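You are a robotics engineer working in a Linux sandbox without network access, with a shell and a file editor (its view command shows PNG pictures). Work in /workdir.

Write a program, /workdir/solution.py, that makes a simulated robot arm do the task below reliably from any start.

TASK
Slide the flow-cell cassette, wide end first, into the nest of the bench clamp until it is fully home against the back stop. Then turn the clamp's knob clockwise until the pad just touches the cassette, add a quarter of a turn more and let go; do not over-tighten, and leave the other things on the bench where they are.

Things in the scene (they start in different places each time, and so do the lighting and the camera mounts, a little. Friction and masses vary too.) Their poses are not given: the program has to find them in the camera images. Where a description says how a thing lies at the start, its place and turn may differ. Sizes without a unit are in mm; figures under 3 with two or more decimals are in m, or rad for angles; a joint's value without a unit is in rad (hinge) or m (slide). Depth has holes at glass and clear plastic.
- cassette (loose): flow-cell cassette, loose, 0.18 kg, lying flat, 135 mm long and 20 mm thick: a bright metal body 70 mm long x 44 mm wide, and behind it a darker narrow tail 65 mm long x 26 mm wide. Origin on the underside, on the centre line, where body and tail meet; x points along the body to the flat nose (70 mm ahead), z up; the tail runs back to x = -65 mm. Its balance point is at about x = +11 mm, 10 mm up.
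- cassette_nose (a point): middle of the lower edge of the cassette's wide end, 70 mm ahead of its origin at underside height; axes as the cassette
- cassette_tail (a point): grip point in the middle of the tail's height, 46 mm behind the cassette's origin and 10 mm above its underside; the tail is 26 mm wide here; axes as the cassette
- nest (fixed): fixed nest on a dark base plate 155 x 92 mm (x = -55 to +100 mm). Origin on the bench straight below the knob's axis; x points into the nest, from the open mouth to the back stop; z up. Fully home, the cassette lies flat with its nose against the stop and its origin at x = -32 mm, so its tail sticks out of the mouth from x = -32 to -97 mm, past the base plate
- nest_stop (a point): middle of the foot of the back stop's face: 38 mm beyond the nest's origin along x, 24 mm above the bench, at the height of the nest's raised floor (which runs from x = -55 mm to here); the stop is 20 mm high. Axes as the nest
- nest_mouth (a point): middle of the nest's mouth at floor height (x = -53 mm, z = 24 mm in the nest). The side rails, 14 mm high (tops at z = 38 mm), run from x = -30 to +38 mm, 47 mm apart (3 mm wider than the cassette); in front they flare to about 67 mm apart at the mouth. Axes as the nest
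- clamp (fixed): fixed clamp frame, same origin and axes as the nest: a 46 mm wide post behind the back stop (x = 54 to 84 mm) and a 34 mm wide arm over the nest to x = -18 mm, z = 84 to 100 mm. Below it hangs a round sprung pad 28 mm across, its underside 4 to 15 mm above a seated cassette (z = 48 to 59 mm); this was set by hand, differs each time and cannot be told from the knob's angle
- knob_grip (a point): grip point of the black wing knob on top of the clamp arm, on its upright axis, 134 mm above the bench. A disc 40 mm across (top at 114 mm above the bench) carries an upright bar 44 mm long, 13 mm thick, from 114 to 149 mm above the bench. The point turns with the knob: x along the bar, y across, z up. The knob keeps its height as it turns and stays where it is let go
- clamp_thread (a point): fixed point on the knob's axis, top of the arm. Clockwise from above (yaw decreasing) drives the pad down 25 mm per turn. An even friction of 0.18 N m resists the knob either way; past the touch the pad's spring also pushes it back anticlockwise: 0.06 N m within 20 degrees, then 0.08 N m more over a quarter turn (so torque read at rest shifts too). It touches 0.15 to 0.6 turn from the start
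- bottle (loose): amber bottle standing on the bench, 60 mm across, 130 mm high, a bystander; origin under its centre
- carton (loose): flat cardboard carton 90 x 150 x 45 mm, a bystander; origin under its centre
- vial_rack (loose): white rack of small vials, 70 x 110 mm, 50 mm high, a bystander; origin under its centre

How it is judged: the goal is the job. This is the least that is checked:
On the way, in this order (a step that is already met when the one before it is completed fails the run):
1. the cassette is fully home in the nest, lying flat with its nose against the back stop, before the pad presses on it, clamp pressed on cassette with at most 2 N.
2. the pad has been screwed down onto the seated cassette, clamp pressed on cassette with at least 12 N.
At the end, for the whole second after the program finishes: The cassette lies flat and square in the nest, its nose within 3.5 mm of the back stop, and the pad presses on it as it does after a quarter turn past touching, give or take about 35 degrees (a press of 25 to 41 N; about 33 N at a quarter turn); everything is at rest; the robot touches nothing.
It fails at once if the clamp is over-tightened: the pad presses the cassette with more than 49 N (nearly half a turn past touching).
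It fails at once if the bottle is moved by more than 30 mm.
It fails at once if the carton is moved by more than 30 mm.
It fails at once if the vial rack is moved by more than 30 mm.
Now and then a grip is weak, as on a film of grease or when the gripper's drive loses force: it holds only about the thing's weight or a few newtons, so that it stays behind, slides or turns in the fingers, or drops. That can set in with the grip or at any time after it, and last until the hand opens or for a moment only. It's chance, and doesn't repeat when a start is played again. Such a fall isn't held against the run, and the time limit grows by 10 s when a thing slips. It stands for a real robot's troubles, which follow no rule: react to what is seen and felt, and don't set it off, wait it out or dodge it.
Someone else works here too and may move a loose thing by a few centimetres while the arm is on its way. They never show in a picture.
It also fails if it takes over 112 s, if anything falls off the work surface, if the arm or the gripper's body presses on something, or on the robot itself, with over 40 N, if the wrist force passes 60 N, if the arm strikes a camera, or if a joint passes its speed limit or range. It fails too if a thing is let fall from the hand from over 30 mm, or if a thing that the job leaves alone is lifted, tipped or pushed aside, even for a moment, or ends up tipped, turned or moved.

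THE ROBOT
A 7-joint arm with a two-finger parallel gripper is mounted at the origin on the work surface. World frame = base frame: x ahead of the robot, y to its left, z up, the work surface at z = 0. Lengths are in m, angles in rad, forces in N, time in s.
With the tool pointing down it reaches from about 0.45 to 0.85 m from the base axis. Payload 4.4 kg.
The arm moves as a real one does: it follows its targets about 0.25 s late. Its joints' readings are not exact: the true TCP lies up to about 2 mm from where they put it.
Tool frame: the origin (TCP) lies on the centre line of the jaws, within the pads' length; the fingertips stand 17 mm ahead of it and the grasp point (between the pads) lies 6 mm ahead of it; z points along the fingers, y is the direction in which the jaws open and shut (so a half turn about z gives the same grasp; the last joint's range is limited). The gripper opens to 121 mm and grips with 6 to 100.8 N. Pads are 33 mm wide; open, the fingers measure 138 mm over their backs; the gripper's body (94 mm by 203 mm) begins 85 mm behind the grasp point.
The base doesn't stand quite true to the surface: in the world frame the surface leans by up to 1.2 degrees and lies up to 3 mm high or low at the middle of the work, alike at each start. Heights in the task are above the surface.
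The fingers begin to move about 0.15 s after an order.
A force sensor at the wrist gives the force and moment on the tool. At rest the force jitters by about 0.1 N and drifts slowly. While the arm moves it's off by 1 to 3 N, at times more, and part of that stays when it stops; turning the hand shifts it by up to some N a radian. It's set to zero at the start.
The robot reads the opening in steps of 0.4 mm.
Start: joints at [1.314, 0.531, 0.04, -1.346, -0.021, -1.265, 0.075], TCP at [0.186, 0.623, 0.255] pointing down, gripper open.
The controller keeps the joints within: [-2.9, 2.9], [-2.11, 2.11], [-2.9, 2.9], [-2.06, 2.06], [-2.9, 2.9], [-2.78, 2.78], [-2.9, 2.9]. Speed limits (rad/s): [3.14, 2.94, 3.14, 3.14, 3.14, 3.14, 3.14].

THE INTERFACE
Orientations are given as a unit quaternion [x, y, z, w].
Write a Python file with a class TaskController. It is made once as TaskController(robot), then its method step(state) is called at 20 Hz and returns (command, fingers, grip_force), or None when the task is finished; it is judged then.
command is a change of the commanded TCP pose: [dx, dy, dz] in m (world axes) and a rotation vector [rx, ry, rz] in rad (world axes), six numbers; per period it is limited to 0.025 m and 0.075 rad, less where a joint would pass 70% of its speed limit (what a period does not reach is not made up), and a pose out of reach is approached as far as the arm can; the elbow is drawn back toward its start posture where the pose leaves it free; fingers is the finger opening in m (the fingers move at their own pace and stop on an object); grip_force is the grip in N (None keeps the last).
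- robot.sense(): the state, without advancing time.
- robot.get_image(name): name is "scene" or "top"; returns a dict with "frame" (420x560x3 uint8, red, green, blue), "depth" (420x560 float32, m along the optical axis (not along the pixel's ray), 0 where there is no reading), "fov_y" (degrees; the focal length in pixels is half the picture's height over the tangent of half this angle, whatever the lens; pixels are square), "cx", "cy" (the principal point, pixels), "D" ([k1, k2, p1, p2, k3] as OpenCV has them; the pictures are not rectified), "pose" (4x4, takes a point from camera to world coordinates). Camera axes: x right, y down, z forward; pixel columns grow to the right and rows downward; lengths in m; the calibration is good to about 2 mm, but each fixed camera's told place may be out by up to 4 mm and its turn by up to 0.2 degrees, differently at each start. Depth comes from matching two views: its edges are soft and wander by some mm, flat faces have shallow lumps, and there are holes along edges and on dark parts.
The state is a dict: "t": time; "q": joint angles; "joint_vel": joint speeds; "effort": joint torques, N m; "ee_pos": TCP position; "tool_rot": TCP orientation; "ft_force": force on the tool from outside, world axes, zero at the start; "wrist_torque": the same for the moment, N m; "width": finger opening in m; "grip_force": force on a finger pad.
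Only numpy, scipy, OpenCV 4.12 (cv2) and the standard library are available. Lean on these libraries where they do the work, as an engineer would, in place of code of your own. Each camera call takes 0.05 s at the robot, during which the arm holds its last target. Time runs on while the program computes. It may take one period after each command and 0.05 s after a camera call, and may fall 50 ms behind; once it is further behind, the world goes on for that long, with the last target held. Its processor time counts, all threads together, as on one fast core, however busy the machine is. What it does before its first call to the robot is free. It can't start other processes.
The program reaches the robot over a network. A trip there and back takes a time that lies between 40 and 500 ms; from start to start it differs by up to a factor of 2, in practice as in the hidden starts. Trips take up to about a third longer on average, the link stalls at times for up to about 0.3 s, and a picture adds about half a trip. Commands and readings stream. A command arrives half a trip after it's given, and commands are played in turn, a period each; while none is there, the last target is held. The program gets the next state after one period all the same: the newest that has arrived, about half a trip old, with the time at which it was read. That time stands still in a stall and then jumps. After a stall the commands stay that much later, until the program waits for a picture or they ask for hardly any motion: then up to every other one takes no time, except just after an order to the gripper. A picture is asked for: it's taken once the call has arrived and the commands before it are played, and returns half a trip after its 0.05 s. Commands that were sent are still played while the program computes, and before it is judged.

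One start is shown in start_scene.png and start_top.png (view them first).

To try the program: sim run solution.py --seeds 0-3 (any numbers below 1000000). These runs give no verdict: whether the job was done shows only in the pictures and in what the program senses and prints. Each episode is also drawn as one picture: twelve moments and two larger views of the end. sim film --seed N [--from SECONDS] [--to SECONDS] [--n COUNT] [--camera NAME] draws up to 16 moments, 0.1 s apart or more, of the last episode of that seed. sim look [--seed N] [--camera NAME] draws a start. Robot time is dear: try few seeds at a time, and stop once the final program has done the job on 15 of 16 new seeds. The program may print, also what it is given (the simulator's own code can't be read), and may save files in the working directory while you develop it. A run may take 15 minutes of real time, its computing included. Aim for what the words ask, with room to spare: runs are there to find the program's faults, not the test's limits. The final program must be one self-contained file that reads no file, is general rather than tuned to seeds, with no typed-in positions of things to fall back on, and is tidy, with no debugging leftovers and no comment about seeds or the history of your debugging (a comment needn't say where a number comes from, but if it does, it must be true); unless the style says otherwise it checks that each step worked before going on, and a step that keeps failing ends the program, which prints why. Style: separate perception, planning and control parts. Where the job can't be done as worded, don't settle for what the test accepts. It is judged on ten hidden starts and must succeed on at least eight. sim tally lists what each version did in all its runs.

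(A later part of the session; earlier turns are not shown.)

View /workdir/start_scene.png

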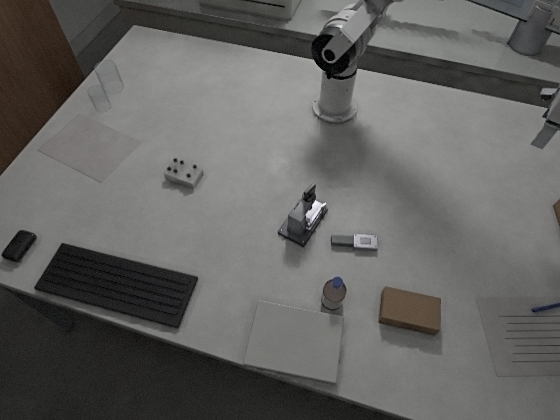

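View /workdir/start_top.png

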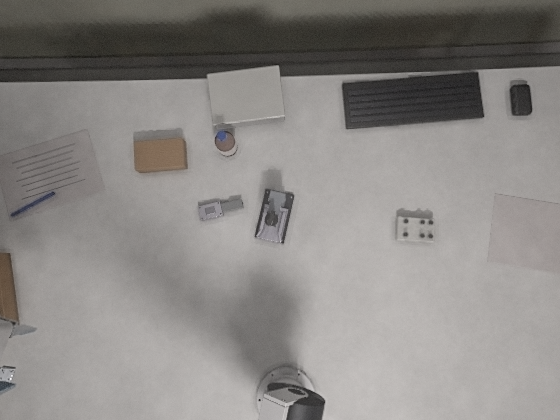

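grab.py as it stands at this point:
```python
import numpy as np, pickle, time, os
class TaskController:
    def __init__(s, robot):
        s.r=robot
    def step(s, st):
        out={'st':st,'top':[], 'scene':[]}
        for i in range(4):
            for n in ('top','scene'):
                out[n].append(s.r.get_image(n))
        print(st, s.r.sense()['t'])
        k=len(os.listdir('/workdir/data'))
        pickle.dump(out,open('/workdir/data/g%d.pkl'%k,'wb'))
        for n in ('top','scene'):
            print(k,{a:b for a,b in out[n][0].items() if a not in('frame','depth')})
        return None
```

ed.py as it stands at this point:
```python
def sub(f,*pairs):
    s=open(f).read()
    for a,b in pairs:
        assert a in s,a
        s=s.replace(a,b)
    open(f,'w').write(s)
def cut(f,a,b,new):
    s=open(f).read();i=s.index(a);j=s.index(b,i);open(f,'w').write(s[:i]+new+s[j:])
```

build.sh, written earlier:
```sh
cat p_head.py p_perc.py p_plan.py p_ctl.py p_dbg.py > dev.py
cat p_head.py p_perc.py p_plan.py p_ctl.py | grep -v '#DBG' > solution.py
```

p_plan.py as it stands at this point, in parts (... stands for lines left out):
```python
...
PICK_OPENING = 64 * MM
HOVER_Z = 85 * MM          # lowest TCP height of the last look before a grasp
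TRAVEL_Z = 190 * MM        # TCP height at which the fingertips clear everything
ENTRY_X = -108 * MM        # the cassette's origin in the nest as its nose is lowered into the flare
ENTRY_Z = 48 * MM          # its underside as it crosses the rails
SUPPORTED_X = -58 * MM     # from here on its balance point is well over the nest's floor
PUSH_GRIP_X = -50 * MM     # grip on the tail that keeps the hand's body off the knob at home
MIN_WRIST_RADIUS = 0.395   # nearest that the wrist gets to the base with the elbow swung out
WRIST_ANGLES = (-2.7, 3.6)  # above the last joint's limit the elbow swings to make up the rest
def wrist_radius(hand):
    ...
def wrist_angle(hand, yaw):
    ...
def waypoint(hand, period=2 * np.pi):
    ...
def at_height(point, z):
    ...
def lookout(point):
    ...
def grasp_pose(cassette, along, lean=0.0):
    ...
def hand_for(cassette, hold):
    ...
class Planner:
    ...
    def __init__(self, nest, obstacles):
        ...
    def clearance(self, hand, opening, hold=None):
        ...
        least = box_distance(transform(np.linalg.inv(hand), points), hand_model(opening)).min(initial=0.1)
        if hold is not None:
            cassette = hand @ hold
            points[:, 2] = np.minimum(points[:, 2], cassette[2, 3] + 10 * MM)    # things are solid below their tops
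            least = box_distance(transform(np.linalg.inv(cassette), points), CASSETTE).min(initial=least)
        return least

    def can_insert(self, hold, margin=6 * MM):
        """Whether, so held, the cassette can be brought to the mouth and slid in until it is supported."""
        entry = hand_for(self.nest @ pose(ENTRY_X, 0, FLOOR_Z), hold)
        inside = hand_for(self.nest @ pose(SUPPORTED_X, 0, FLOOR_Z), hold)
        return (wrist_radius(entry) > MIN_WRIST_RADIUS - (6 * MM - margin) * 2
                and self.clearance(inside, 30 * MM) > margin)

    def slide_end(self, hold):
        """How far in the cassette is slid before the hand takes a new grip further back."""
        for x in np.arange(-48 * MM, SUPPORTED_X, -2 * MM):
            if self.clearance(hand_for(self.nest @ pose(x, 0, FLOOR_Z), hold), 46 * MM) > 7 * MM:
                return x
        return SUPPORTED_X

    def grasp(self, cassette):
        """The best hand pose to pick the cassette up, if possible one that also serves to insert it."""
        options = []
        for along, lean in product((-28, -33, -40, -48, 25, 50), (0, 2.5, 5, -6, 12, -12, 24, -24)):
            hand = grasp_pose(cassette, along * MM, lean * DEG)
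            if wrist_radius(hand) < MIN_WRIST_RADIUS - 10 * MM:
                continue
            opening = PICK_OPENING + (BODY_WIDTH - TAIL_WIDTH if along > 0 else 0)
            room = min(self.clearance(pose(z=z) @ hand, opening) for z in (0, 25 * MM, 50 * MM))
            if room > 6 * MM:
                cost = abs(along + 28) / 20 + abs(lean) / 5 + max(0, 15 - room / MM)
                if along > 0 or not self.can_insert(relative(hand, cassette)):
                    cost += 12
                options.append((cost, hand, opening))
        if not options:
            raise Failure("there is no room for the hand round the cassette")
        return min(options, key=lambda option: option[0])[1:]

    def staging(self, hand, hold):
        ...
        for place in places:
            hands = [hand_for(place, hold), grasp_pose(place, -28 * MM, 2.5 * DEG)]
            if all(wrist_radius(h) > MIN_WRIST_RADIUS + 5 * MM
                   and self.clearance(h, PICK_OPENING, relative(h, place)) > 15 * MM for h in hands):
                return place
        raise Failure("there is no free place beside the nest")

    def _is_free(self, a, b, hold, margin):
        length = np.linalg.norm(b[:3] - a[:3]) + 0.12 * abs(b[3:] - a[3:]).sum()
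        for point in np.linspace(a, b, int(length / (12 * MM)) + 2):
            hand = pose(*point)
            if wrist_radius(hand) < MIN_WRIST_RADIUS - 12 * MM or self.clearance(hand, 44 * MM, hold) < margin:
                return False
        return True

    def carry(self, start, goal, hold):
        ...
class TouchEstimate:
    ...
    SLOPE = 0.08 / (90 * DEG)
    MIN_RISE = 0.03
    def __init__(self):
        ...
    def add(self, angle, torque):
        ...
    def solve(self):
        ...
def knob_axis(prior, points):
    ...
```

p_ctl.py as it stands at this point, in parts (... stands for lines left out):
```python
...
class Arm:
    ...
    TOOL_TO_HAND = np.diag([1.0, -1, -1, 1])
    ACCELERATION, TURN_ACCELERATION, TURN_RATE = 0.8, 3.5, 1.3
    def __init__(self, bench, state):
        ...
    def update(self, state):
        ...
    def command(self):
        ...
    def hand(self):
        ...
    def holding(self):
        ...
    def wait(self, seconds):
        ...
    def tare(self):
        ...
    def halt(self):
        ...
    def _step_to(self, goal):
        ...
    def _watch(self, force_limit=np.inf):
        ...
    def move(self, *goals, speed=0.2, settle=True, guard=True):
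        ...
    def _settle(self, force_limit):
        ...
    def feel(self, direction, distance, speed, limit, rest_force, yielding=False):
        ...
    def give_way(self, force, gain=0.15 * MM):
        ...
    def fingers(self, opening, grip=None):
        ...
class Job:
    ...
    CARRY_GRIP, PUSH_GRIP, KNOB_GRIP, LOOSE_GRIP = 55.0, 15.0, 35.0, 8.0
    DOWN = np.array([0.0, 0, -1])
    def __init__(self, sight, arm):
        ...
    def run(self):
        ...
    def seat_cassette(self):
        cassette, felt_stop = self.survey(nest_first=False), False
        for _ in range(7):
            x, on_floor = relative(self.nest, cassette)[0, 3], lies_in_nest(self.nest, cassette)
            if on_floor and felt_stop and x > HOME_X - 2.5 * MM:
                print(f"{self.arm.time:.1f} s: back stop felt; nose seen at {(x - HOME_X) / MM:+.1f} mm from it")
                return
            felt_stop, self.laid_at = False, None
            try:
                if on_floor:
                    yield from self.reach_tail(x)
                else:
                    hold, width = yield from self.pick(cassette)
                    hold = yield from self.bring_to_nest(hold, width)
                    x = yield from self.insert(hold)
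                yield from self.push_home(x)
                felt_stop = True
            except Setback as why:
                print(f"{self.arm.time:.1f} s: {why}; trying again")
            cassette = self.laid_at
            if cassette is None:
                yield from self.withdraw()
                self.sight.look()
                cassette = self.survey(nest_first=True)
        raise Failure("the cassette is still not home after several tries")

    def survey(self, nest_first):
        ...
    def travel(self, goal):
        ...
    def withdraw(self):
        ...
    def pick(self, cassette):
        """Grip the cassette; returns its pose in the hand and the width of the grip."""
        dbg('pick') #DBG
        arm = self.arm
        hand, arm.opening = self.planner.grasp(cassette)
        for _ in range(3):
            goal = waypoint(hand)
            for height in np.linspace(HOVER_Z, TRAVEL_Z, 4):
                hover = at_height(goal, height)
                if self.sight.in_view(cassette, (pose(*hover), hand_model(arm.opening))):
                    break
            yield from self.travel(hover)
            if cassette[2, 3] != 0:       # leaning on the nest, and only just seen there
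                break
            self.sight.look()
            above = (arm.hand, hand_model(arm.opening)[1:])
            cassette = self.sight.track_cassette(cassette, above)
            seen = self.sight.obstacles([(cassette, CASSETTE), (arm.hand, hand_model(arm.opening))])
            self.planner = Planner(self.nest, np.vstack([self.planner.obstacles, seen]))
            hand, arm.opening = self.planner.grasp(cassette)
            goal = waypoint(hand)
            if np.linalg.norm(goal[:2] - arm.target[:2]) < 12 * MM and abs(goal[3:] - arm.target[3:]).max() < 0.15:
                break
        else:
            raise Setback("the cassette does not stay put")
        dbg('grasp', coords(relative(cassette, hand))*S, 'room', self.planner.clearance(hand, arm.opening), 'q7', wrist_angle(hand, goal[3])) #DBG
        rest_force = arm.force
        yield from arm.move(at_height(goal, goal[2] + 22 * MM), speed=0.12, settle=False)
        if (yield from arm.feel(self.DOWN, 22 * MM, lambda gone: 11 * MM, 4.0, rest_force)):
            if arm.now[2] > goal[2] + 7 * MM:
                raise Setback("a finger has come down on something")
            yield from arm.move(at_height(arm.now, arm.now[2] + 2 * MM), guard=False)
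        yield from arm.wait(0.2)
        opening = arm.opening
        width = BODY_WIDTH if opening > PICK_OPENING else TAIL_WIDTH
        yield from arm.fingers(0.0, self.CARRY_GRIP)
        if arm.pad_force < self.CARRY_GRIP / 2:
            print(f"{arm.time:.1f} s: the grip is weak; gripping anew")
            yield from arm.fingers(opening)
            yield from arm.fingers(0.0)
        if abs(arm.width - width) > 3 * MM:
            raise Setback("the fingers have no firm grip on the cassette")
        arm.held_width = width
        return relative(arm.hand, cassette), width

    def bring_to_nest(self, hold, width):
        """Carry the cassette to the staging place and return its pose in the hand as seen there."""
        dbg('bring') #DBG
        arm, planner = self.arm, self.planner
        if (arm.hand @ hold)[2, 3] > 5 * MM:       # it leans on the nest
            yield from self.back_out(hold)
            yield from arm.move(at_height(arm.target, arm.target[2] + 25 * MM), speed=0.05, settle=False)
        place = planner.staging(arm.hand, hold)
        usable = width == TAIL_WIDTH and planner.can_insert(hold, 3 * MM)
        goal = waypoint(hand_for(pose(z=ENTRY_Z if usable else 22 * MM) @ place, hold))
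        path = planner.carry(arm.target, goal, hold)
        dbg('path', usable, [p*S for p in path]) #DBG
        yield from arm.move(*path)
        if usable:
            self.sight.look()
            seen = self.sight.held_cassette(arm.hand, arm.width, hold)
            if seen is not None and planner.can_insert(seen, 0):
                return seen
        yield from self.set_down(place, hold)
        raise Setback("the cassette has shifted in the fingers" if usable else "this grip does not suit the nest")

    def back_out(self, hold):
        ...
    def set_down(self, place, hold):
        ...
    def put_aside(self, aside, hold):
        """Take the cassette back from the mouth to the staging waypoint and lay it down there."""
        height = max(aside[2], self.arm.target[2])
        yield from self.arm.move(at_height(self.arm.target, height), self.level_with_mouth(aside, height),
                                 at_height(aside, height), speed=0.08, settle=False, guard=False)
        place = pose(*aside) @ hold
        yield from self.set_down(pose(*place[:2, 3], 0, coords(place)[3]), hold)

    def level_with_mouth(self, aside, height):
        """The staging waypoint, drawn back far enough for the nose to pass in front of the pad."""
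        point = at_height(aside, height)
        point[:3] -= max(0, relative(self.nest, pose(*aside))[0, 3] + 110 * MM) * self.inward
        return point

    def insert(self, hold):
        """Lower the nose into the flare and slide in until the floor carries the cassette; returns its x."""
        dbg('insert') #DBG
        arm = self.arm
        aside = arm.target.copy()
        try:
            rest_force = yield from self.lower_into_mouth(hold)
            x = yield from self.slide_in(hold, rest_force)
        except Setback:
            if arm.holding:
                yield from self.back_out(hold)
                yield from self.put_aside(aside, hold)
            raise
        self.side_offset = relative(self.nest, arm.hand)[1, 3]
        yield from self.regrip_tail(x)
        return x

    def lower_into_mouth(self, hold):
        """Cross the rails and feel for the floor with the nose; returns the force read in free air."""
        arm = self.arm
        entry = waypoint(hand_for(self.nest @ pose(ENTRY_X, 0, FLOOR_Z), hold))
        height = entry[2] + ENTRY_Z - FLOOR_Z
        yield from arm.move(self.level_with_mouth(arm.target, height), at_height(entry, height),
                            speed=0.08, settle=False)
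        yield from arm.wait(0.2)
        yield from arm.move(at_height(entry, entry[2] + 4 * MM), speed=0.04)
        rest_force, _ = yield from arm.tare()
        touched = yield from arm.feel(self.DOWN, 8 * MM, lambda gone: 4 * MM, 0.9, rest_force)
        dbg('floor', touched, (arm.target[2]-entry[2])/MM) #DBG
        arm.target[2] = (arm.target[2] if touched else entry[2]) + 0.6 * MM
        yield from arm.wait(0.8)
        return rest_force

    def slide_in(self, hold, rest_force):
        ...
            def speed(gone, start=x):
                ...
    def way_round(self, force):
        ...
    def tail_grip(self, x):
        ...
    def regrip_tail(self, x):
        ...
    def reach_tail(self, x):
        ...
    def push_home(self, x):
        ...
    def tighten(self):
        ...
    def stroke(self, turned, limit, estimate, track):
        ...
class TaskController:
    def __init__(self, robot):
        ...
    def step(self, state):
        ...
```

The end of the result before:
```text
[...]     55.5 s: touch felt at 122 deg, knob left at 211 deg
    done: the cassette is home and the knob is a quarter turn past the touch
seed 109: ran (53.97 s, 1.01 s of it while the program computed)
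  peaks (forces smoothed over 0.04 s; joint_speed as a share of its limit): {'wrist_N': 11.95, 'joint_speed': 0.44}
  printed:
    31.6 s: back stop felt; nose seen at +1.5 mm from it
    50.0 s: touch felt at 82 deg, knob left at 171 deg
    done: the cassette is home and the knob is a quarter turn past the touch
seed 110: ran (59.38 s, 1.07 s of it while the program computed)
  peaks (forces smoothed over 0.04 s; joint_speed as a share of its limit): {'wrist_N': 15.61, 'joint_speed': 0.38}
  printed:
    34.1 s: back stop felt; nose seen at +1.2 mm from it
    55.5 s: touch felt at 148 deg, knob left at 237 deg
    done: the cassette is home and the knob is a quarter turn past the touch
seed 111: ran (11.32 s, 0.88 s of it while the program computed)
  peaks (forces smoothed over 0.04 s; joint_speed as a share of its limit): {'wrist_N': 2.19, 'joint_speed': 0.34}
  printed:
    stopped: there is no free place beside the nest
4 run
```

```bash
cd /workdir; sim run grab.py --seeds 111 >/dev/null; sim run grab.py --seeds 107 >/dev/null; ls data; cat > tz.py <<'E'
import pickle,sys
from dev import *
import dev
dev.dbg=lambda *a:None
class R:
    def __init__(s,d): s.d=d
    def get_image(s,n): return s.d[n][0]
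ims=[]
for k in (8,9):
    d=pickle.load(open(f'data/g{k}.pkl','rb'));p=Perception(R(d));C=p.find_cassette();ob=p.obstacles([(C,CASSETTE)])
    pl=Planner(p.nest,ob);h,o=pl.grasp(C);hold=relative(h,C)
    print(coords(p.nest)*S,coords(C)*S,coords(relative(C,h))*S,pl.clearance(h,o),pl.can_insert(hold))
    for y in (95,125,160,200,-95,-125,-160):
        print(y,[(x,round(wrist_radius(hand_for(T,hold))*1e3),round(pl.clearance(hand_for(T,hold),.064,hold)*1e3)) for x in (-165,-135,-108,-85,-60,-35) for T in [p.nest@pose(x*MM,y*MM)]])
    im=np.full((420,560,3),255,'u1')
    for q in ob: cv2.circle(im,(int(280-q[1]*600),int(600-q[0]*600)),1,(int(q[2]*1700),0,255-int(q[2]*1500)),-1)
    ims.append(np.hstack([d['top'][0]['frame'][...,::-1],im]))
cv2.imwrite('a.png',np.vstack(ims))
E
python3 tz.py
```

View /workdir/a.png

```text
g0.pkl
g1.pkl
g2.pkl
g3.pkl
g4.pkl
g5.pkl
g6.pkl
g7.pkl
g8.pkl
g9.pkl
[ 537.5 -275.7    0.     6.5    0. ] [603.8 156.5   0.   79.5   0. ] [-33.    0.   27.2   0.  -24. ] 0.0153450445230702 True
95 [(-165, 287, 48), (-135, 305, 29), (-108, 322, 27), (-85, 338, 27), (-60, 356, 19), (-35, 375, 7)]
125 [(-165, 263, 70), (-135, 282, 58), (-108, 301, 57), (-85, 318, 56), (-60, 337, 41), (-35, 357, 37)]
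160 [(-165, 236, 100), (-135, 257, 93), (-108, 277, 92), (-85, 296, 83), (-60, 316, 74), (-35, 337, 65)]
200 [(-165, 208, 100), (-135, 232, 100), (-108, 254, 100), (-85, 274, 100), (-60, 296, 100), (-35, 318, 96)]
-95 [(-165, 458, -10), (-135, 469, -10), (-108, 481, -12), (-85, 492, -16), (-60, 504, -16), (-35, 518, -15)]
-125 [(-165, 486, -10), (-135, 497, -10), (-108, 508, -12), (-85, 518, -16), (-60, 530, -16), (-35, 543, -16)]
-160 [(-165, 520, -10), (-135, 530, -10), (-108, 540, -10), (-85, 549, -16), (-60, 561, -16), (-35, 573, -16)]
[555.7 -87.7   0.    9.3   0. ] [ 636.2  156.1    0.  -152.3    0. ] [25.  0. 22. -0. -0.] 0.037684255343974175 False
95 [(-165, 403, 48), (-135, 432, 29), (-108, 459, 13), (-85, 481, 2), (-60, 506, -14), (-35, 531, -14)]
125 [(-165, 398, 70), (-135, 427, 53), (-108, 454, 30), (-85, 477, 9), (-60, 502, 7), (-35, 527, 7)]
160 [(-165, 395, 86), (-135, 425, 70), (-108, 452, 51), (-85, 475, 42), (-60, 500, 42), (-35, 524, 42)]
200 [(-165, 395, 100), (-135, 425, 92), (-108, 452, 89), (-85, 475, 82), (-60, 500, 82), (-35, 525, 81)]
-95 [(-165, 479, 48), (-135, 504, 29), (-108, 527, 13), (-85, 546, 2), (-60, 568, -13), (-35, 590, -13)]
-125 [(-165, 496, 62), (-135, 520, 53), (-108, 543, 30), (-85, 562, 9), (-60, 583, 6), (-35, 605, 6)]
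-160 [(-165, 518, 34), (-135, 541, 52), (-108, 563, 51), (-85, 581, 42), (-60, 602, 42), (-35, 623, 42)]
```

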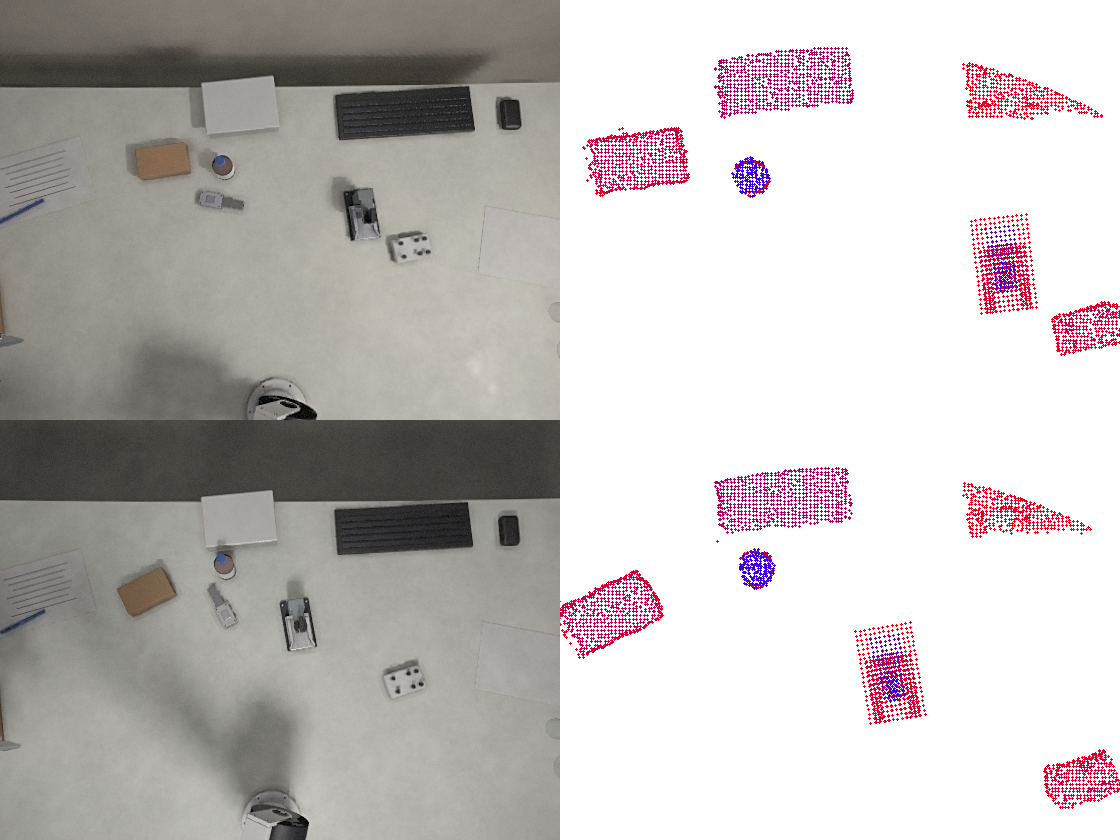

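```bash
cd /workdir; python3 - <<'E'
from ed import *
cut('p_plan.py','    def can_insert','    def slide_end','''    def can_insert(self, hold, slack=0.0):
        """Whether, so held, the cassette can be brought to the mouth and slid in until it is supported."""
        entry = hand_for(self.nest @ pose(ENTRY_X, 0, FLOOR_Z), hold)
        inside = hand_for(self.nest @ pose(SUPPORTED_X, 0, FLOOR_Z), hold)
        return (relative(hold, np.eye(4))[0, 3] < 0 and abs(coords(hold)[4]) < 16 * DEG
                and wrist_radius(entry) > MIN_WRIST_RADIUS - 2 * slack
                and self.clearance(inside, 30 * MM) > 6 * MM - slack)

    def level_with_mouth(self, point):
        """A waypoint beside the nest, drawn back far enough for the nose to pass in front of the pad."""
        point = point.copy()
        point[:3] -= max(0, relative(self.nest, pose(*point))[0, 3] + 110 * MM) * self.nest[:3, 0]
        return point

''')
cut('p_plan.py','        if not options:','    def _is_free','''        for _, hand, opening in sorted(options, key=lambda option: option[0]):
            if self.staging(hand, relative(hand, cassette))[0] is not None:
                return hand, opening
        raise Failure("there is no room to grip the cassette and bring it to the nest")

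    def staging(self, hand, hold):
        """A free place on the bench, or None, and whether the cassette can go into the nest from above it."""
        entry = self.nest @ pose(ENTRY_X)
        places = [(x * MM, side * y * MM) for x, y, side in product(
            (-165, -135, -108, -85, -60, -35, 0, 40, 80), (95, 125, 160, 200, 250, 300), (1, -1))]
        places = sorted((self.nest @ pose(*place) for place in places),
                        key=lambda T: 2 * np.linalg.norm((T - entry)[:2, 3]) + np.linalg.norm((T - hand)[:2, 3]))
        if self.can_insert(hold, 3 * MM):
            over_mouth = coords(hand_for(pose(z=ENTRY_Z) @ entry, hold))
            for place in places[:40]:
                above = coords(hand_for(pose(z=ENTRY_Z) @ place, hold))
                corner = self.level_with_mouth(above)
                if (self._has_room(place, hold) and self._is_free(above, corner, hold, 6 * MM)
                        and self._is_free(corner, over_mouth, hold, 5 * MM)):
                    return place, True
        return next((place for place in places if self._has_room(place, hold)), None), False

    def _has_room(self, place, hold):
        """Whether the cassette can be laid down at the place and picked up again by its tail."""
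        return all(wrist_radius(hand) > MIN_WRIST_RADIUS + 5 * MM
                   and self.clearance(hand, PICK_OPENING, relative(hand, place)) > 15 * MM
                   for hand in (hand_for(place, hold), grasp_pose(place, -28 * MM, 2.5 * DEG)))

''')
sub('p_plan.py',("if along > 0 or not self.can_insert","if not self.can_insert"),("MIN_WRIST_RADIUS - 12 * MM or","MIN_WRIST_RADIUS - 15 * MM or"))
cut('p_ctl.py','    def level_with_mouth','    def insert','')
sub('p_ctl.py',('''        place = planner.staging(arm.hand, hold)
        usable = width == TAIL_WIDTH and planner.can_insert(hold, 3 * MM)
''','''        place, usable = planner.staging(arm.hand, hold)
        if place is None:
            raise Setback("there is no free place for the cassette")
'''),("planner.can_insert(seen, 0)","planner.can_insert(seen, 6 * MM)"),
("def bring_to_nest(self, hold, width)","def bring_to_nest(self, hold)"),("bring_to_nest(hold, width)","bring_to_nest(hold)"),("hold, width = yield from self.pick","hold = yield from self.pick"),
("relative(arm.hand, cassette), width","relative(arm.hand, cassette)"),("returns its pose in the hand and the width of the grip.","returns its pose in the hand."),
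('''        yield from self.arm.move(at_height(self.arm.target, height), self.level_with_mouth(aside, height),
                                 at_height(aside, height), speed=0.08, settle=False, guard=False)
''','''        above = at_height(aside, height)
        yield from self.arm.move(at_height(self.arm.target, height), self.planner.level_with_mouth(above), above,
                                 speed=0.08, settle=False, guard=False)
'''),("self.level_with_mouth(arm.target, height)","self.planner.level_with_mouth(at_height(arm.target, height))"))
E
sh build.sh; cat > stress.py <<'E'
from dev import *
import time,collections,sys
rng=np.random.default_rng(int(sys.argv[1]));U=rng.uniform
def tops(T,m,st=6e-3):
    return np.vstack([transform(T,np.array(list(product(np.arange(l[0],h[0]+1e-3,st),np.arange(l[1],h[1]+1e-3,st),h[2:])))) for l,h in m])
res=collections.Counter();tm=[]
while sum(res.values())<150:
    N=pose(U(.505,.69),U(-.3,.1),0,U(-20,20)*DEG);C=pose(U(.41,.68),U(0.02,.38),0,U(-np.pi,np.pi))
    b=tops(pose(U(.69,.75),U(.07,.24)),boxes((-31,31,-31,31,0,130)));b=b[np.linalg.norm(b-b.mean(0),axis=1)<.032]
    th=[tops(N,NEST),b,tops(pose(U(.68,.74),U(.3,.42),0,U(-.5,.5)),boxes((-45,45,-75,75,0,45))),tops(pose(U(.4,.48),U(-.46,-.34),0,U(-.4,.4)),boxes((-35,35,-55,55,0,50)))]
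    from scipy.spatial import cKDTree as K
    if any(K(p[:,:2]).query(q[:,:2])[0].min()<.035 for i,p in enumerate(th+[tops(C,CASSETTE)]) for q in th[:i]): continue
    ob=np.vstack(th+[tops(pose(*N[:3,3],coords(N)[3]-U(0,.5)),KNOB_BAR),tops(pose(.9,.07),boxes((-70,70,-110,110,0,70)),.012)])
    pl=Planner(N,ob);t=time.process_time();c=C
    try:
        for n in range(1,5):
            h,o=pl.grasp(c);hold=relative(h,c);place,us=pl.staging(h,hold)
            path=pl.carry(waypoint(h),waypoint(hand_for(pose(z=ENTRY_Z if us else .022)@place,hold)),hold)
            if us: r='ok%d h%d'%(n,round((path[0][2]-.022)*100));break
            c=place
        else: r='loop'
    except Failure as e: r=str(e)+str(n)
    tm.append(time.process_time()-t);res[r]+=1
    if r[:2]!='ok': print(r,coords(N)*S,coords(C)*S,b.mean(0)*1e3,th[3].mean(0)*1e3)
print(res,np.percentile(tm,[50,95,100]))
E
for i in 1 2 3; do python3 stress.py $i > s$i.txt & done; wait; cat s?.txt
```

```text
loop [ 582.5 -267.2    0.    17.1    0. ] [ 578.    62.     0.  -139.3    0. ] [717.   84.7 130. ] [ 463.  -367.2   50. ]
loop [ 526.3 -279.8    0.     8.4    0. ] [650.7 178.6   0.  110.3   0. ] [746.2 193.2 130. ] [ 417.4 -381.1   50. ]
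loop [ 560.2 -236.9    0.    11.2    0. ] [436.  328.3   0.   19.8   0. ] [714.9 164.7 130. ] [ 422.6 -353.3   50. ]
loop [ 630.8 -272.6    0.     4.8    0. ] [550.7  37.3   0.  161.2   0. ] [718.1  78.4 130. ] [ 460.4 -354.9   50. ]
loop [ 571.8 -270.1    0.     8.3    0. ] [597.5 244.3   0.  -67.4   0. ] [696.6 103.7 130. ] [ 423.1 -350.    50. ]
Counter({'ok1 h2': 137, 'loop': 5, 'ok2 h2': 4, 'ok1 h3': 4}) [0.  0.1 1.3]
loop [ 580.7 -252.4    0.    14.2    0. ] [518.8 355.    0.  175.4   0. ] [721.4 128.  130. ] [ 401.7 -362.5   50. ]
loop [ 561.1 -295.6    0.    -0.7    0. ] [579.8 355.2   0.  109.3   0. ] [743.3 179.  130. ] [ 427.  -381.7   50. ]
Counter({'ok1 h2': 137, 'ok2 h2': 5, 'ok1 h3': 4, 'loop': 2, 'ok1 h11': 1, 'ok1 h6': 1}) [0.  0.1 1.4]
loop [ 606.7 -275.7    0.     9.     0. ] [545.2 269.2   0.  -99.4   0. ] [725.4 107.7 130. ] [ 428.5 -360.2   50. ]
loop [ 580.5 -241.5    0.    14.5    0. ] [589.2 236.3   0.  122.    0. ] [730.9 137.4 130. ] [ 399.9 -347.5   50. ]
loop [ 573.5 -292.2    0.     0.4    0. ] [438.4 268.9   0.   35.1   0. ] [689.4 109.8 130. ] [ 406.5 -372.2   50. ]
Counter({'ok1 h2': 136, 'ok2 h2': 6, 'loop': 3, 'ok1 h6': 2, 'ok1 h3': 2, 'ok1 h17': 1}) [0.  0.1 1.5]
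```

```bash
cd /workdir; awk 'length>120' solution.py; sim run solution.py --seeds 111;  sim run solution.py --seeds 200-203 | grep -v drawn
```

```text
seed 111: ran (69.98 s, 1.12 s of it while the program computed)
  peaks (forces smoothed over 0.04 s; joint_speed as a share of its limit): {'wrist_N': 15.6, 'joint_speed': 0.37}
  printed:
    15.3 s: this grip does not suit the nest; trying again
    41.7 s: back stop felt; nose seen at -0.9 mm from it
    66.5 s: touch felt at 182 deg, knob left at 271 deg
    done: the cassette is home and the knob is a quarter turn past the touch
seed 111 drawn, picture: /workdir/pics/film_49_111.png
1 run
seed 200: ran (60.43 s, 1.15 s of it while the program computed)
  peaks (forces smoothed over 0.04 s; joint_speed as a share of its limit): {'wrist_N': 16.47, 'joint_speed': 0.38}
  printed:
    34.7 s: back stop felt; nose seen at +1.1 mm from it
    56.5 s: touch felt at 157 deg, knob left at 246 deg
    done: the cassette is home and the knob is a quarter turn past the touch
seed 201: ran (52.03 s, 1.09 s of it while the program computed)
  peaks (forces smoothed over 0.04 s; joint_speed as a share of its limit): {'wrist_N': 12.36, 'joint_speed': 0.38}
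  printed:
    30.9 s: back stop felt; nose seen at -0.4 mm from it
    48.2 s: touch felt at 73 deg, knob left at 162 deg
    done: the cassette is home and the knob is a quarter turn past the touch
seed 202: ran (67.06 s, 1.72 s of it while the program computed)
  peaks (forces smoothed over 0.04 s; joint_speed as a share of its limit): {'wrist_N': 12.61, 'joint_speed': 0.44}
  printed:
    16.1 s: the cassette has slipped out of the fingers; trying again
    47.9 s: back stop felt; nose seen at +1.0 mm from it
    63.6 s: touch felt at 98 deg, knob left at 187 deg
    done: the cassette is home and the knob is a quarter turn past the touch
seed 203: ran (61.94 s, 1.23 s of it while the program computed)
  peaks (forces smoothed over 0.04 s; joint_speed as a share of its limit): {'wrist_N': 12.74, 'joint_speed': 0.46}; upsets: ['cassette was moved 23 mm at 4.2 s']
  printed:
    33.1 s: the tail slides in the fingers; gripping anew
    39.6 s: back stop felt; nose seen at +0.2 mm from it
    57.8 s: touch felt at 81 deg, knob left at 170 deg
    done: the cassette is home and the knob is a quarter turn past the touch
4 run
```

View /workdir/pics/film_49_111.png

```bash
cd /workdir; sim run solution.py --seeds 204-207 | grep -v drawn; sim run solution.py --seeds 208-211| grep -v drawn
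```

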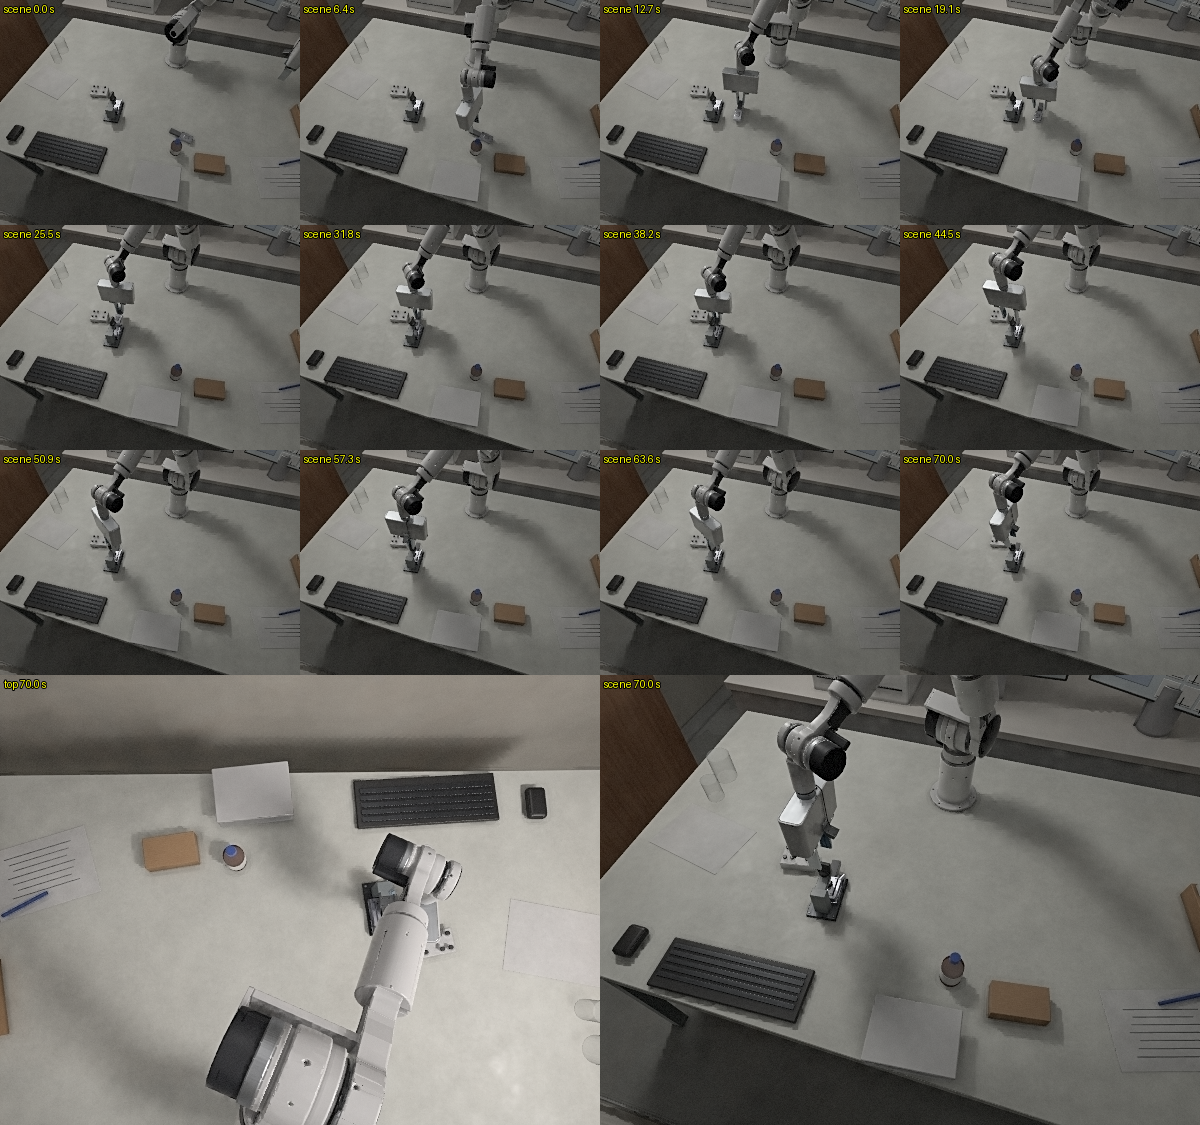

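```text
seed 204: ran (50.57 s, 0.88 s of it while the program computed)
  peaks (forces smoothed over 0.04 s; joint_speed as a share of its limit): {'wrist_N': 13.96, 'joint_speed': 0.46}
  printed:
    30.3 s: back stop felt; nose seen at +0.3 mm from it
    47.0 s: touch felt at 104 deg, knob left at 193 deg
    done: the cassette is home and the knob is a quarter turn past the touch
seed 205: ran (57.45 s, 1.19 s of it while the program computed)
  peaks (forces smoothed over 0.04 s; joint_speed as a share of its limit): {'wrist_N': 15.86, 'joint_speed': 0.38}; upsets: ['cassette was moved 21 mm at 3.7 s']
  printed:
    34.5 s: back stop felt; nose seen at +0.2 mm from it
    53.5 s: touch felt at 85 deg, knob left at 174 deg
    done: the cassette is home and the knob is a quarter turn past the touch
seed 206: ran (54.81 s, 1.18 s of it while the program computed)
  peaks (forces smoothed over 0.04 s; joint_speed as a share of its limit): {'wrist_N': 11.89, 'joint_speed': 0.54}; upsets: ['cassette was moved 22 mm at 4.4 s']
  printed:
    33.8 s: back stop felt; nose seen at +0.8 mm from it
    51.6 s: touch felt at 94 deg, knob left at 183 deg
    done: the cassette is home and the knob is a quarter turn past the touch
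seed 207: ran (55.43 s, 1.05 s of it while the program computed)
  peaks (forces smoothed over 0.04 s; joint_speed as a share of its limit): {'wrist_N': 11.16, 'joint_speed': 0.38}; upsets: ['cassette was moved 16 mm at 2.7 s']
  printed:
    33.1 s: back stop felt; nose seen at +1.2 mm from it
    51.6 s: touch felt at 76 deg, knob left at 165 deg
    done: the cassette is home and the knob is a quarter turn past the touch
4 run
seed 208: ran (60.57 s, 0.92 s of it while the program computed)
  peaks (forces smoothed over 0.04 s; joint_speed as a share of its limit): {'wrist_N': 14.35, 'joint_speed': 0.43}
  printed:
    35.1 s: back stop felt; nose seen at +0.6 mm from it
    57.0 s: touch felt at 187 deg, knob left at 276 deg
    done: the cassette is home and the knob is a quarter turn past the touch
seed 209: ran (56.79 s, 1.01 s of it while the program computed)
  peaks (forces smoothed over 0.04 s; joint_speed as a share of its limit): {'wrist_N': 17.96, 'joint_speed': 0.38}
  printed:
    31.9 s: back stop felt; nose seen at +2.1 mm from it
    53.0 s: touch felt at 164 deg, knob left at 253 deg
    done: the cassette is home and the knob is a quarter turn past the touch
seed 210: ran (78.53 s, 1.88 s of it while the program computed)
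  peaks (forces smoothed over 0.04 s; joint_speed as a share of its limit): {'wrist_N': 12.51, 'joint_speed': 0.4}; upsets: ['cassette was moved 23 mm at 3.7 s']
  printed:
    19.4 s: the fingers have no firm grip on the cassette; trying again
    55.1 s: back stop felt; nose seen at +1.3 mm from it
    74.7 s: touch felt at 116 deg, knob left at 205 deg
    done: the cassette is home and the knob is a quarter turn past the touch
seed 211: ran (59.64 s, 1.18 s of it while the program computed)
  peaks (forces smoothed over 0.04 s; joint_speed as a share of its limit): {'wrist_N': 11.47, 'joint_speed': 0.53}; upsets: ['cassette was moved 22 mm at 3.9 s']
  printed:
    35.2 s: back stop felt; nose seen at +1.7 mm from it
    55.7 s: touch felt at 133 deg, knob left at 222 deg
    done: the cassette is home and the knob is a quarter turn past the touch
4 run
```

```bash
cd /workdir; sim film --seed 210 --from 3 --to 33 --n 16; sim run solution.py --seeds 212-215 | grep -v drawn; ls -t pics | head -8
```

```text
picture: /workdir/pics/part_3_210.png
seed 212: ran (53.66 s, 1.17 s of it while the program computed)
  peaks (forces smoothed over 0.04 s; joint_speed as a share of its limit): {'wrist_N': 13.47, 'joint_speed': 0.21}
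  printed:
    34.1 s: back stop felt; nose seen at +1.3 mm from it
    50.3 s: touch felt at 117 deg, knob left at 206 deg
    done: the cassette is home and the knob is a quarter turn past the touch
seed 213: ran (58.12 s, 1.15 s of it while the program computed)
  peaks (forces smoothed over 0.04 s; joint_speed as a share of its limit): {'wrist_N': 12.37, 'joint_speed': 0.48}
  printed:
    32.9 s: back stop felt; nose seen at +1.3 mm from it
    54.6 s: touch felt at 198 deg, knob left at 287 deg
    done: the cassette is home and the knob is a quarter turn past the touch
seed 214: ran (57.63 s, 1.68 s of it while the program computed)
  peaks (forces smoothed over 0.04 s; joint_speed as a share of its limit): {'wrist_N': 10.06, 'joint_speed': 0.45}; upsets: ['cassette was moved 24 mm at 3.3 s']
  printed:
    35.5 s: back stop felt; nose seen at +0.1 mm from it
    54.0 s: touch felt at 115 deg, knob left at 204 deg
    done: the cassette is home and the knob is a quarter turn past the touch
seed 215: ran (62.22 s, 1.52 s of it while the program computed)
  peaks (forces smoothed over 0.04 s; joint_speed as a share of its limit): {'wrist_N': 10.43, 'joint_speed': 0.38}; upsets: ['cassette was moved 25 mm at 3.6 s']
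  printed:
    37.9 s: back stop felt; nose seen at +1.9 mm from it
    58.4 s: touch felt at 146 deg, knob left at 235 deg
    done: the cassette is home and the knob is a quarter turn past the touch
4 run
film_65_215.png
film_65_214.png
film_65_213.png
film_65_212.png
part_3_210.png
film_61_211.png
film_61_210.png
film_61_209.png
```

View /workdir/pics/part_3_210.png

```bash
cd /workdir; python3 - <<'E'
import cv2,glob,numpy as np
T=[]
for s in range(200,216):
    im=cv2.imread(glob.glob(f'pics/film_*_{s}.png')[0])
    a=cv2.resize(im[0:225,0:300],(600,450));b=im[675:1125,600:1200]
    a,b=a[130:400,130:520],b[130:400,130:520]
    t=cv2.addWeighted(a,.5,b,.5,0);t=cv2.convertScaleAbs(t,alpha=1.4);cv2.putText(t,str(s),(4,18),0,.6,(0,255,255));T.append(t)
cv2.imwrite('a.png',np.vstack([np.hstack(T[i:i+4]) for i in range(0,16,4)]))
E
sim tally | tail -30; python3 -m pyflakes solution.py 2>&1 | head -3; grep -n "#" solution.py | head -50; wc -l solution.py
```

View /workdir/a.png

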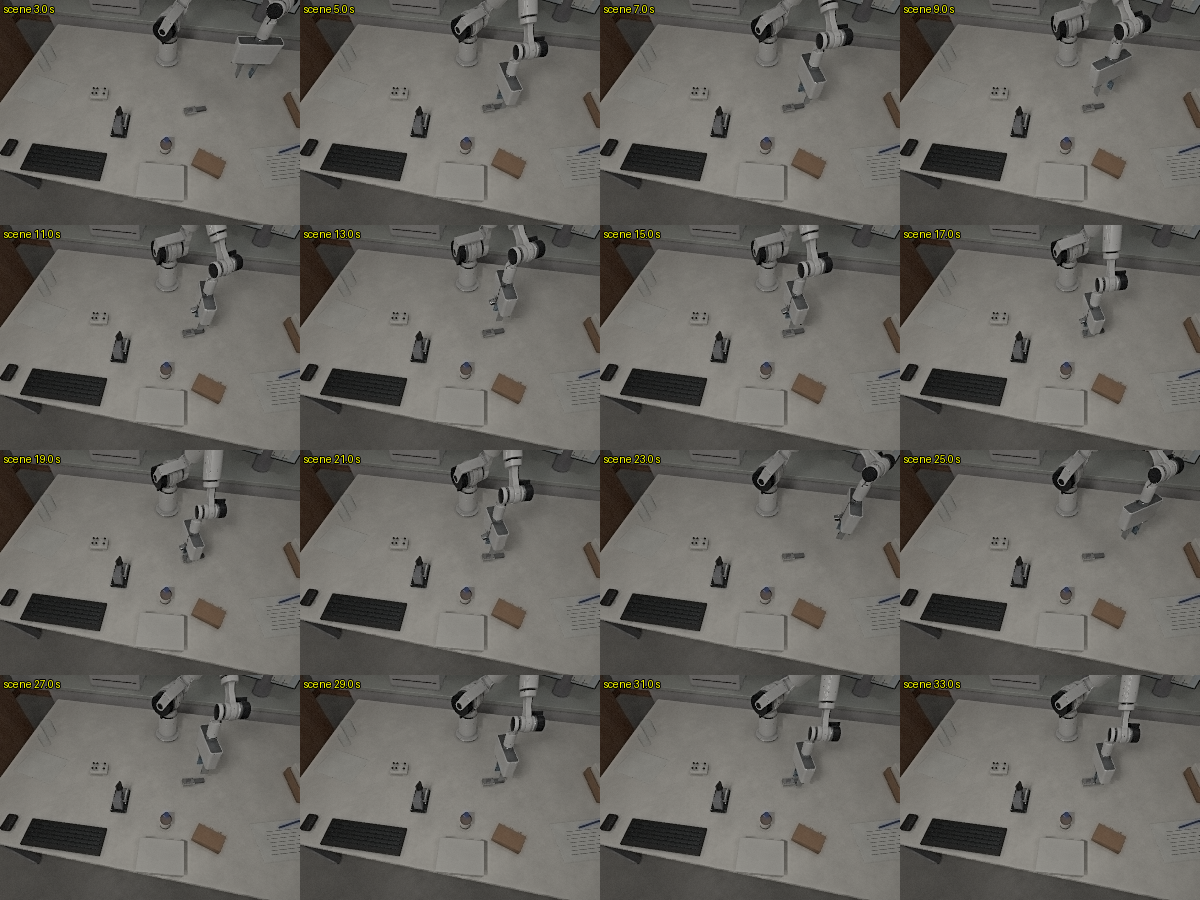

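```text
versions 1-5: 15 runs
version 6, dev.py: 3 runs, on seeds 3-5; peak wrist force 13 N, highest fall 0 mm, largest shift of a thing to be left alone 0 mm
version 7, injB.py: 1 runs, on seeds 7; peak wrist force 11 N, highest fall 8 mm, largest shift of a thing to be left alone 0 mm
version 8, injC.py: 1 runs, on seeds 8; peak wrist force 26 N, highest fall 1 mm, largest shift of a thing to be left alone 0 mm
version 9, injD.py: 1 runs, on seeds 9; peak wrist force 14 N, highest fall 12 mm, largest shift of a thing to be left alone 0 mm
version 10, injC.py: 1 runs, on seeds 8; peak wrist force 33 N, highest fall 2 mm, largest shift of a thing to be left alone 0 mm
version 11, dev.py: 2 runs, on seeds 9-10; peak wrist force 13 N, highest fall 0 mm, largest shift of a thing to be left alone 0 mm
version 12, injC.py: 2 runs, on seeds 11-12; peak wrist force 18 N, highest fall 3 mm, largest shift of a thing to be left alone 0 mm
version 13, dev.py: 4 runs, on seeds 13-16; peak wrist force 14 N, highest fall 0 mm, largest shift of a thing to be left alone 0 mm
version 14, dev.py: 5 runs, on seeds 14,17-20; peak wrist force 18 N, highest fall 0 mm, largest shift of a thing to be left alone 0 mm
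version 15, dev.py: 1 runs, on seeds 19; peak wrist force 17 N, highest fall 0 mm, largest shift of a thing to be left alone 0 mm
version 16, solution.py: 12 runs, on seeds 100-111; peak wrist force 16 N, highest fall 0 mm, largest shift of a thing to be left alone 0 mm
version 17, solution.py as it stands: 17 runs, on seeds 111,200-215; peak wrist force 18 N, highest fall 6 mm, largest shift of a thing to be left alone 0 mm
74:    (-55, 48, -36, 36, 12, 24),                                  # raised floor
75:    (-50, 46, 25, 36, 24, 38), (-50, 46, -36, -25, 24, 38),      # rails
76:    (38, 48, -24, 24, 24, 44),                                   # back stop
77:    (54, 84, -23, 23, 12, 100), (-18, 54, -17, 17, 84, 100),     # post and arm
78:    (-17, 17, -17, 17, 100, 114))])                              # the knob's disc
80:FLOOR_Z = 24 * MM          # the nest's floor
82:HOME_X = -32 * MM          # the cassette's origin in the nest when it is home
88:# ----------------------------------------------------------------------------- perception
202:                score = score * (share if k else share ** 2)     # bare bench all round tells it from a larger thing
300:    FREE = np.array([5 * MM, 5 * MM, 4 * MM, 4 * DEG, 4 * DEG])    # search steps for the cassette's pose
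302:    MIN_EVIDENCE = 80      # depth pixels; a cassette in full view of both cameras gives about 800
311:        self.bench[2, 3] += np.clip(height, -3 * MM, 3 * MM) - height    # it is known to lie within 3 mm
330:            outline.keep(outline.points[:, 0] > FLOOR_EDGE_X + MM)     # at the mouth the plate is only a thin line
420:        return last if unmoved else T      # the earlier, unobstructed view is the better one
437:        caps = points[points[:, 2] > 0.11]      # depth shows a glass bottle's cap but not its shoulder
448:# ------------------------------------------------------------------------------- planning
451:HOVER_Z = 85 * MM          # lowest TCP height of the last look before a grasp
452:TRAVEL_Z = 190 * MM        # TCP height at which the fingertips clear everything
453:ENTRY_X = -108 * MM        # the cassette's origin in the nest as its nose is lowered into the flare
454:ENTRY_Z = 48 * MM          # its underside as it crosses the rails
455:SUPPORTED_X = -58 * MM     # from here on its balance point is well over the nest's floor
456:PUSH_GRIP_X = -50 * MM     # grip on the tail that keeps the hand's body off the knob at home
457:MIN_WRIST_RADIUS = 0.395   # nearest that the wrist gets to the base with the elbow swung out
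458:WRIST_ANGLES = (-2.7, 3.6)  # above the last joint's limit the elbow swings to make up the rest
512:            points[:, 2] = np.minimum(points[:, 2], cassette[2, 3] + 10 * MM)    # things are solid below their tops
651:# -------------------------------------------------------------------------------- control
801:        self.laid_at = None        # where the cassette was set down, if the last try ended that way
802:        self.side_offset = 0.0     # where the arm finds the nest's centre line, across the one seen
808:    # ---- the cassette
874:            if cassette[2, 3] != 0:       # leaning on the nest, and only just seen there
909:        if (arm.hand @ hold)[2, 3] > 5 * MM:       # it leans on the nest
992:                return (11 if start + gone + NOSE_X < -6 * MM else 20) * MM      # slowly until under the pad
1009:        moment = self.arm.torque[2] - 0.1 * sideways       # about the nose, some 0.1 m ahead of the hand
1047:    # ---- the knob
1060:            # The first stroke stops short of the earliest touch and serves to find the knob's axis.
1076:        arm.target[:2] = arm.now[:2]       # the closing fingers have drawn the hand onto the bar
1131 solution.py
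```

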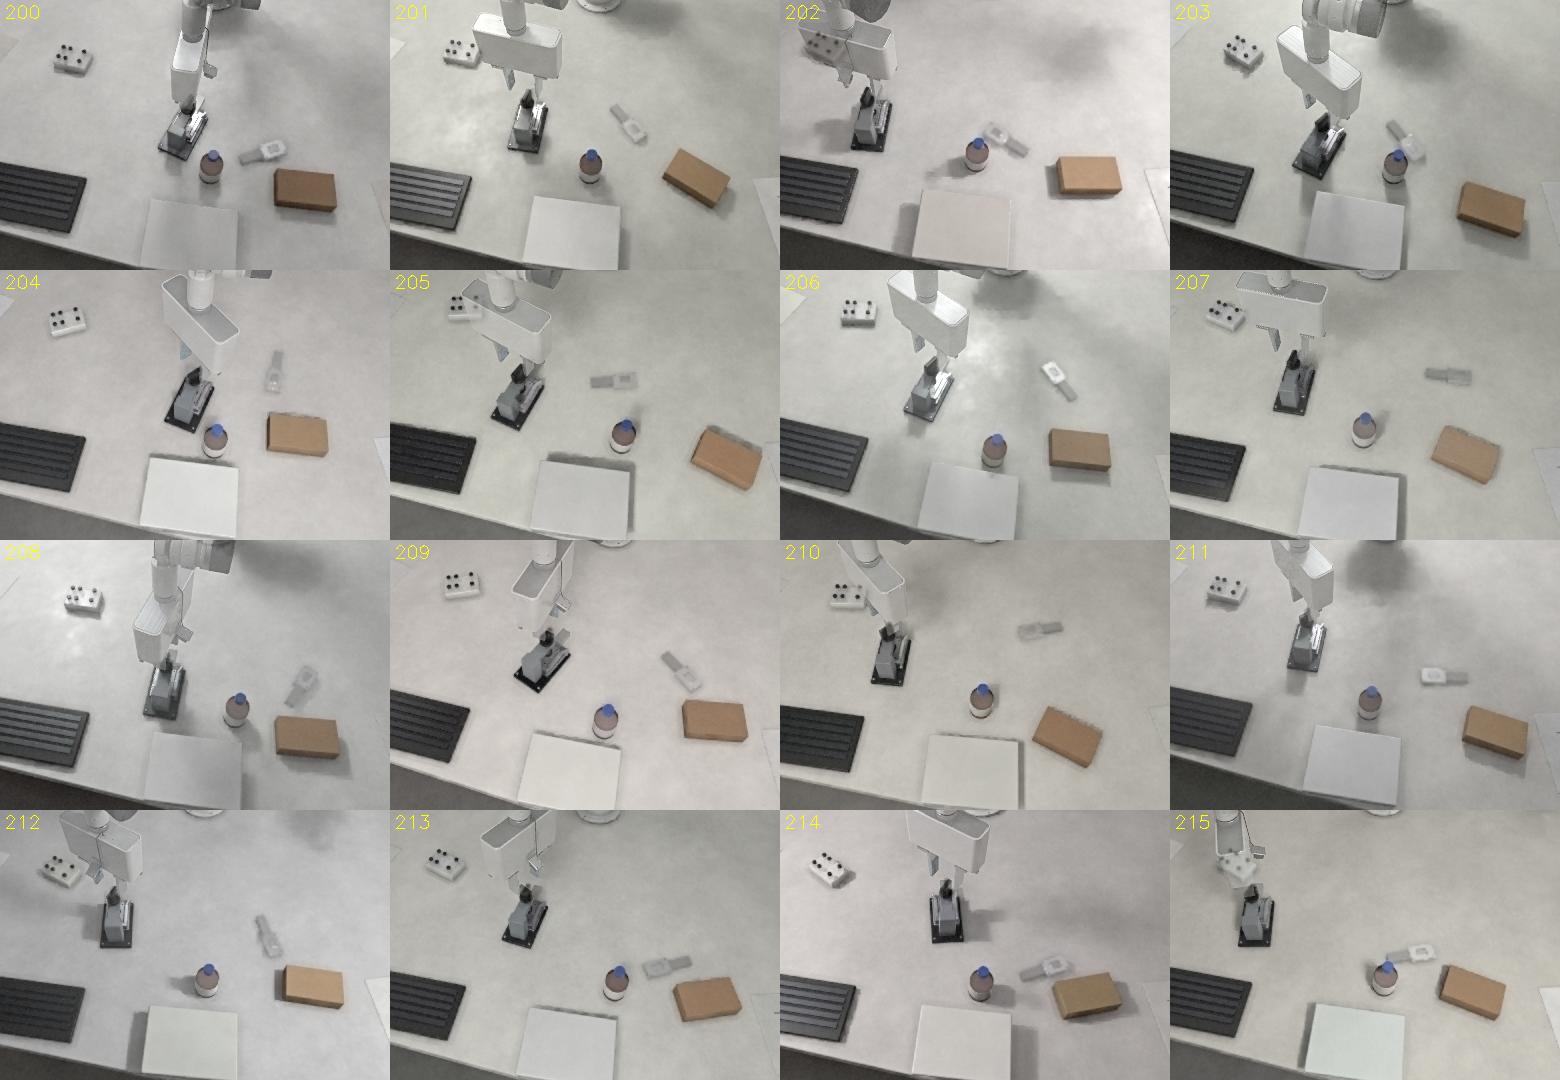

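```bash
cd /workdir; mkdir -p scratch; for f in *; do case $f in solution.py|start_*|pics|scratch) ;; *) mv $f scratch/;; esac; done; ls; sim tally | tail -1
```

```text
pics
scratch
solution.py
start_scene.png
start_top.png
version 17, solution.py as it stands: 17 runs, on seeds 111,200-215; peak wrist force 18 N, highest fall 6 mm, largest shift of a thing to be left alone 0 mm
```

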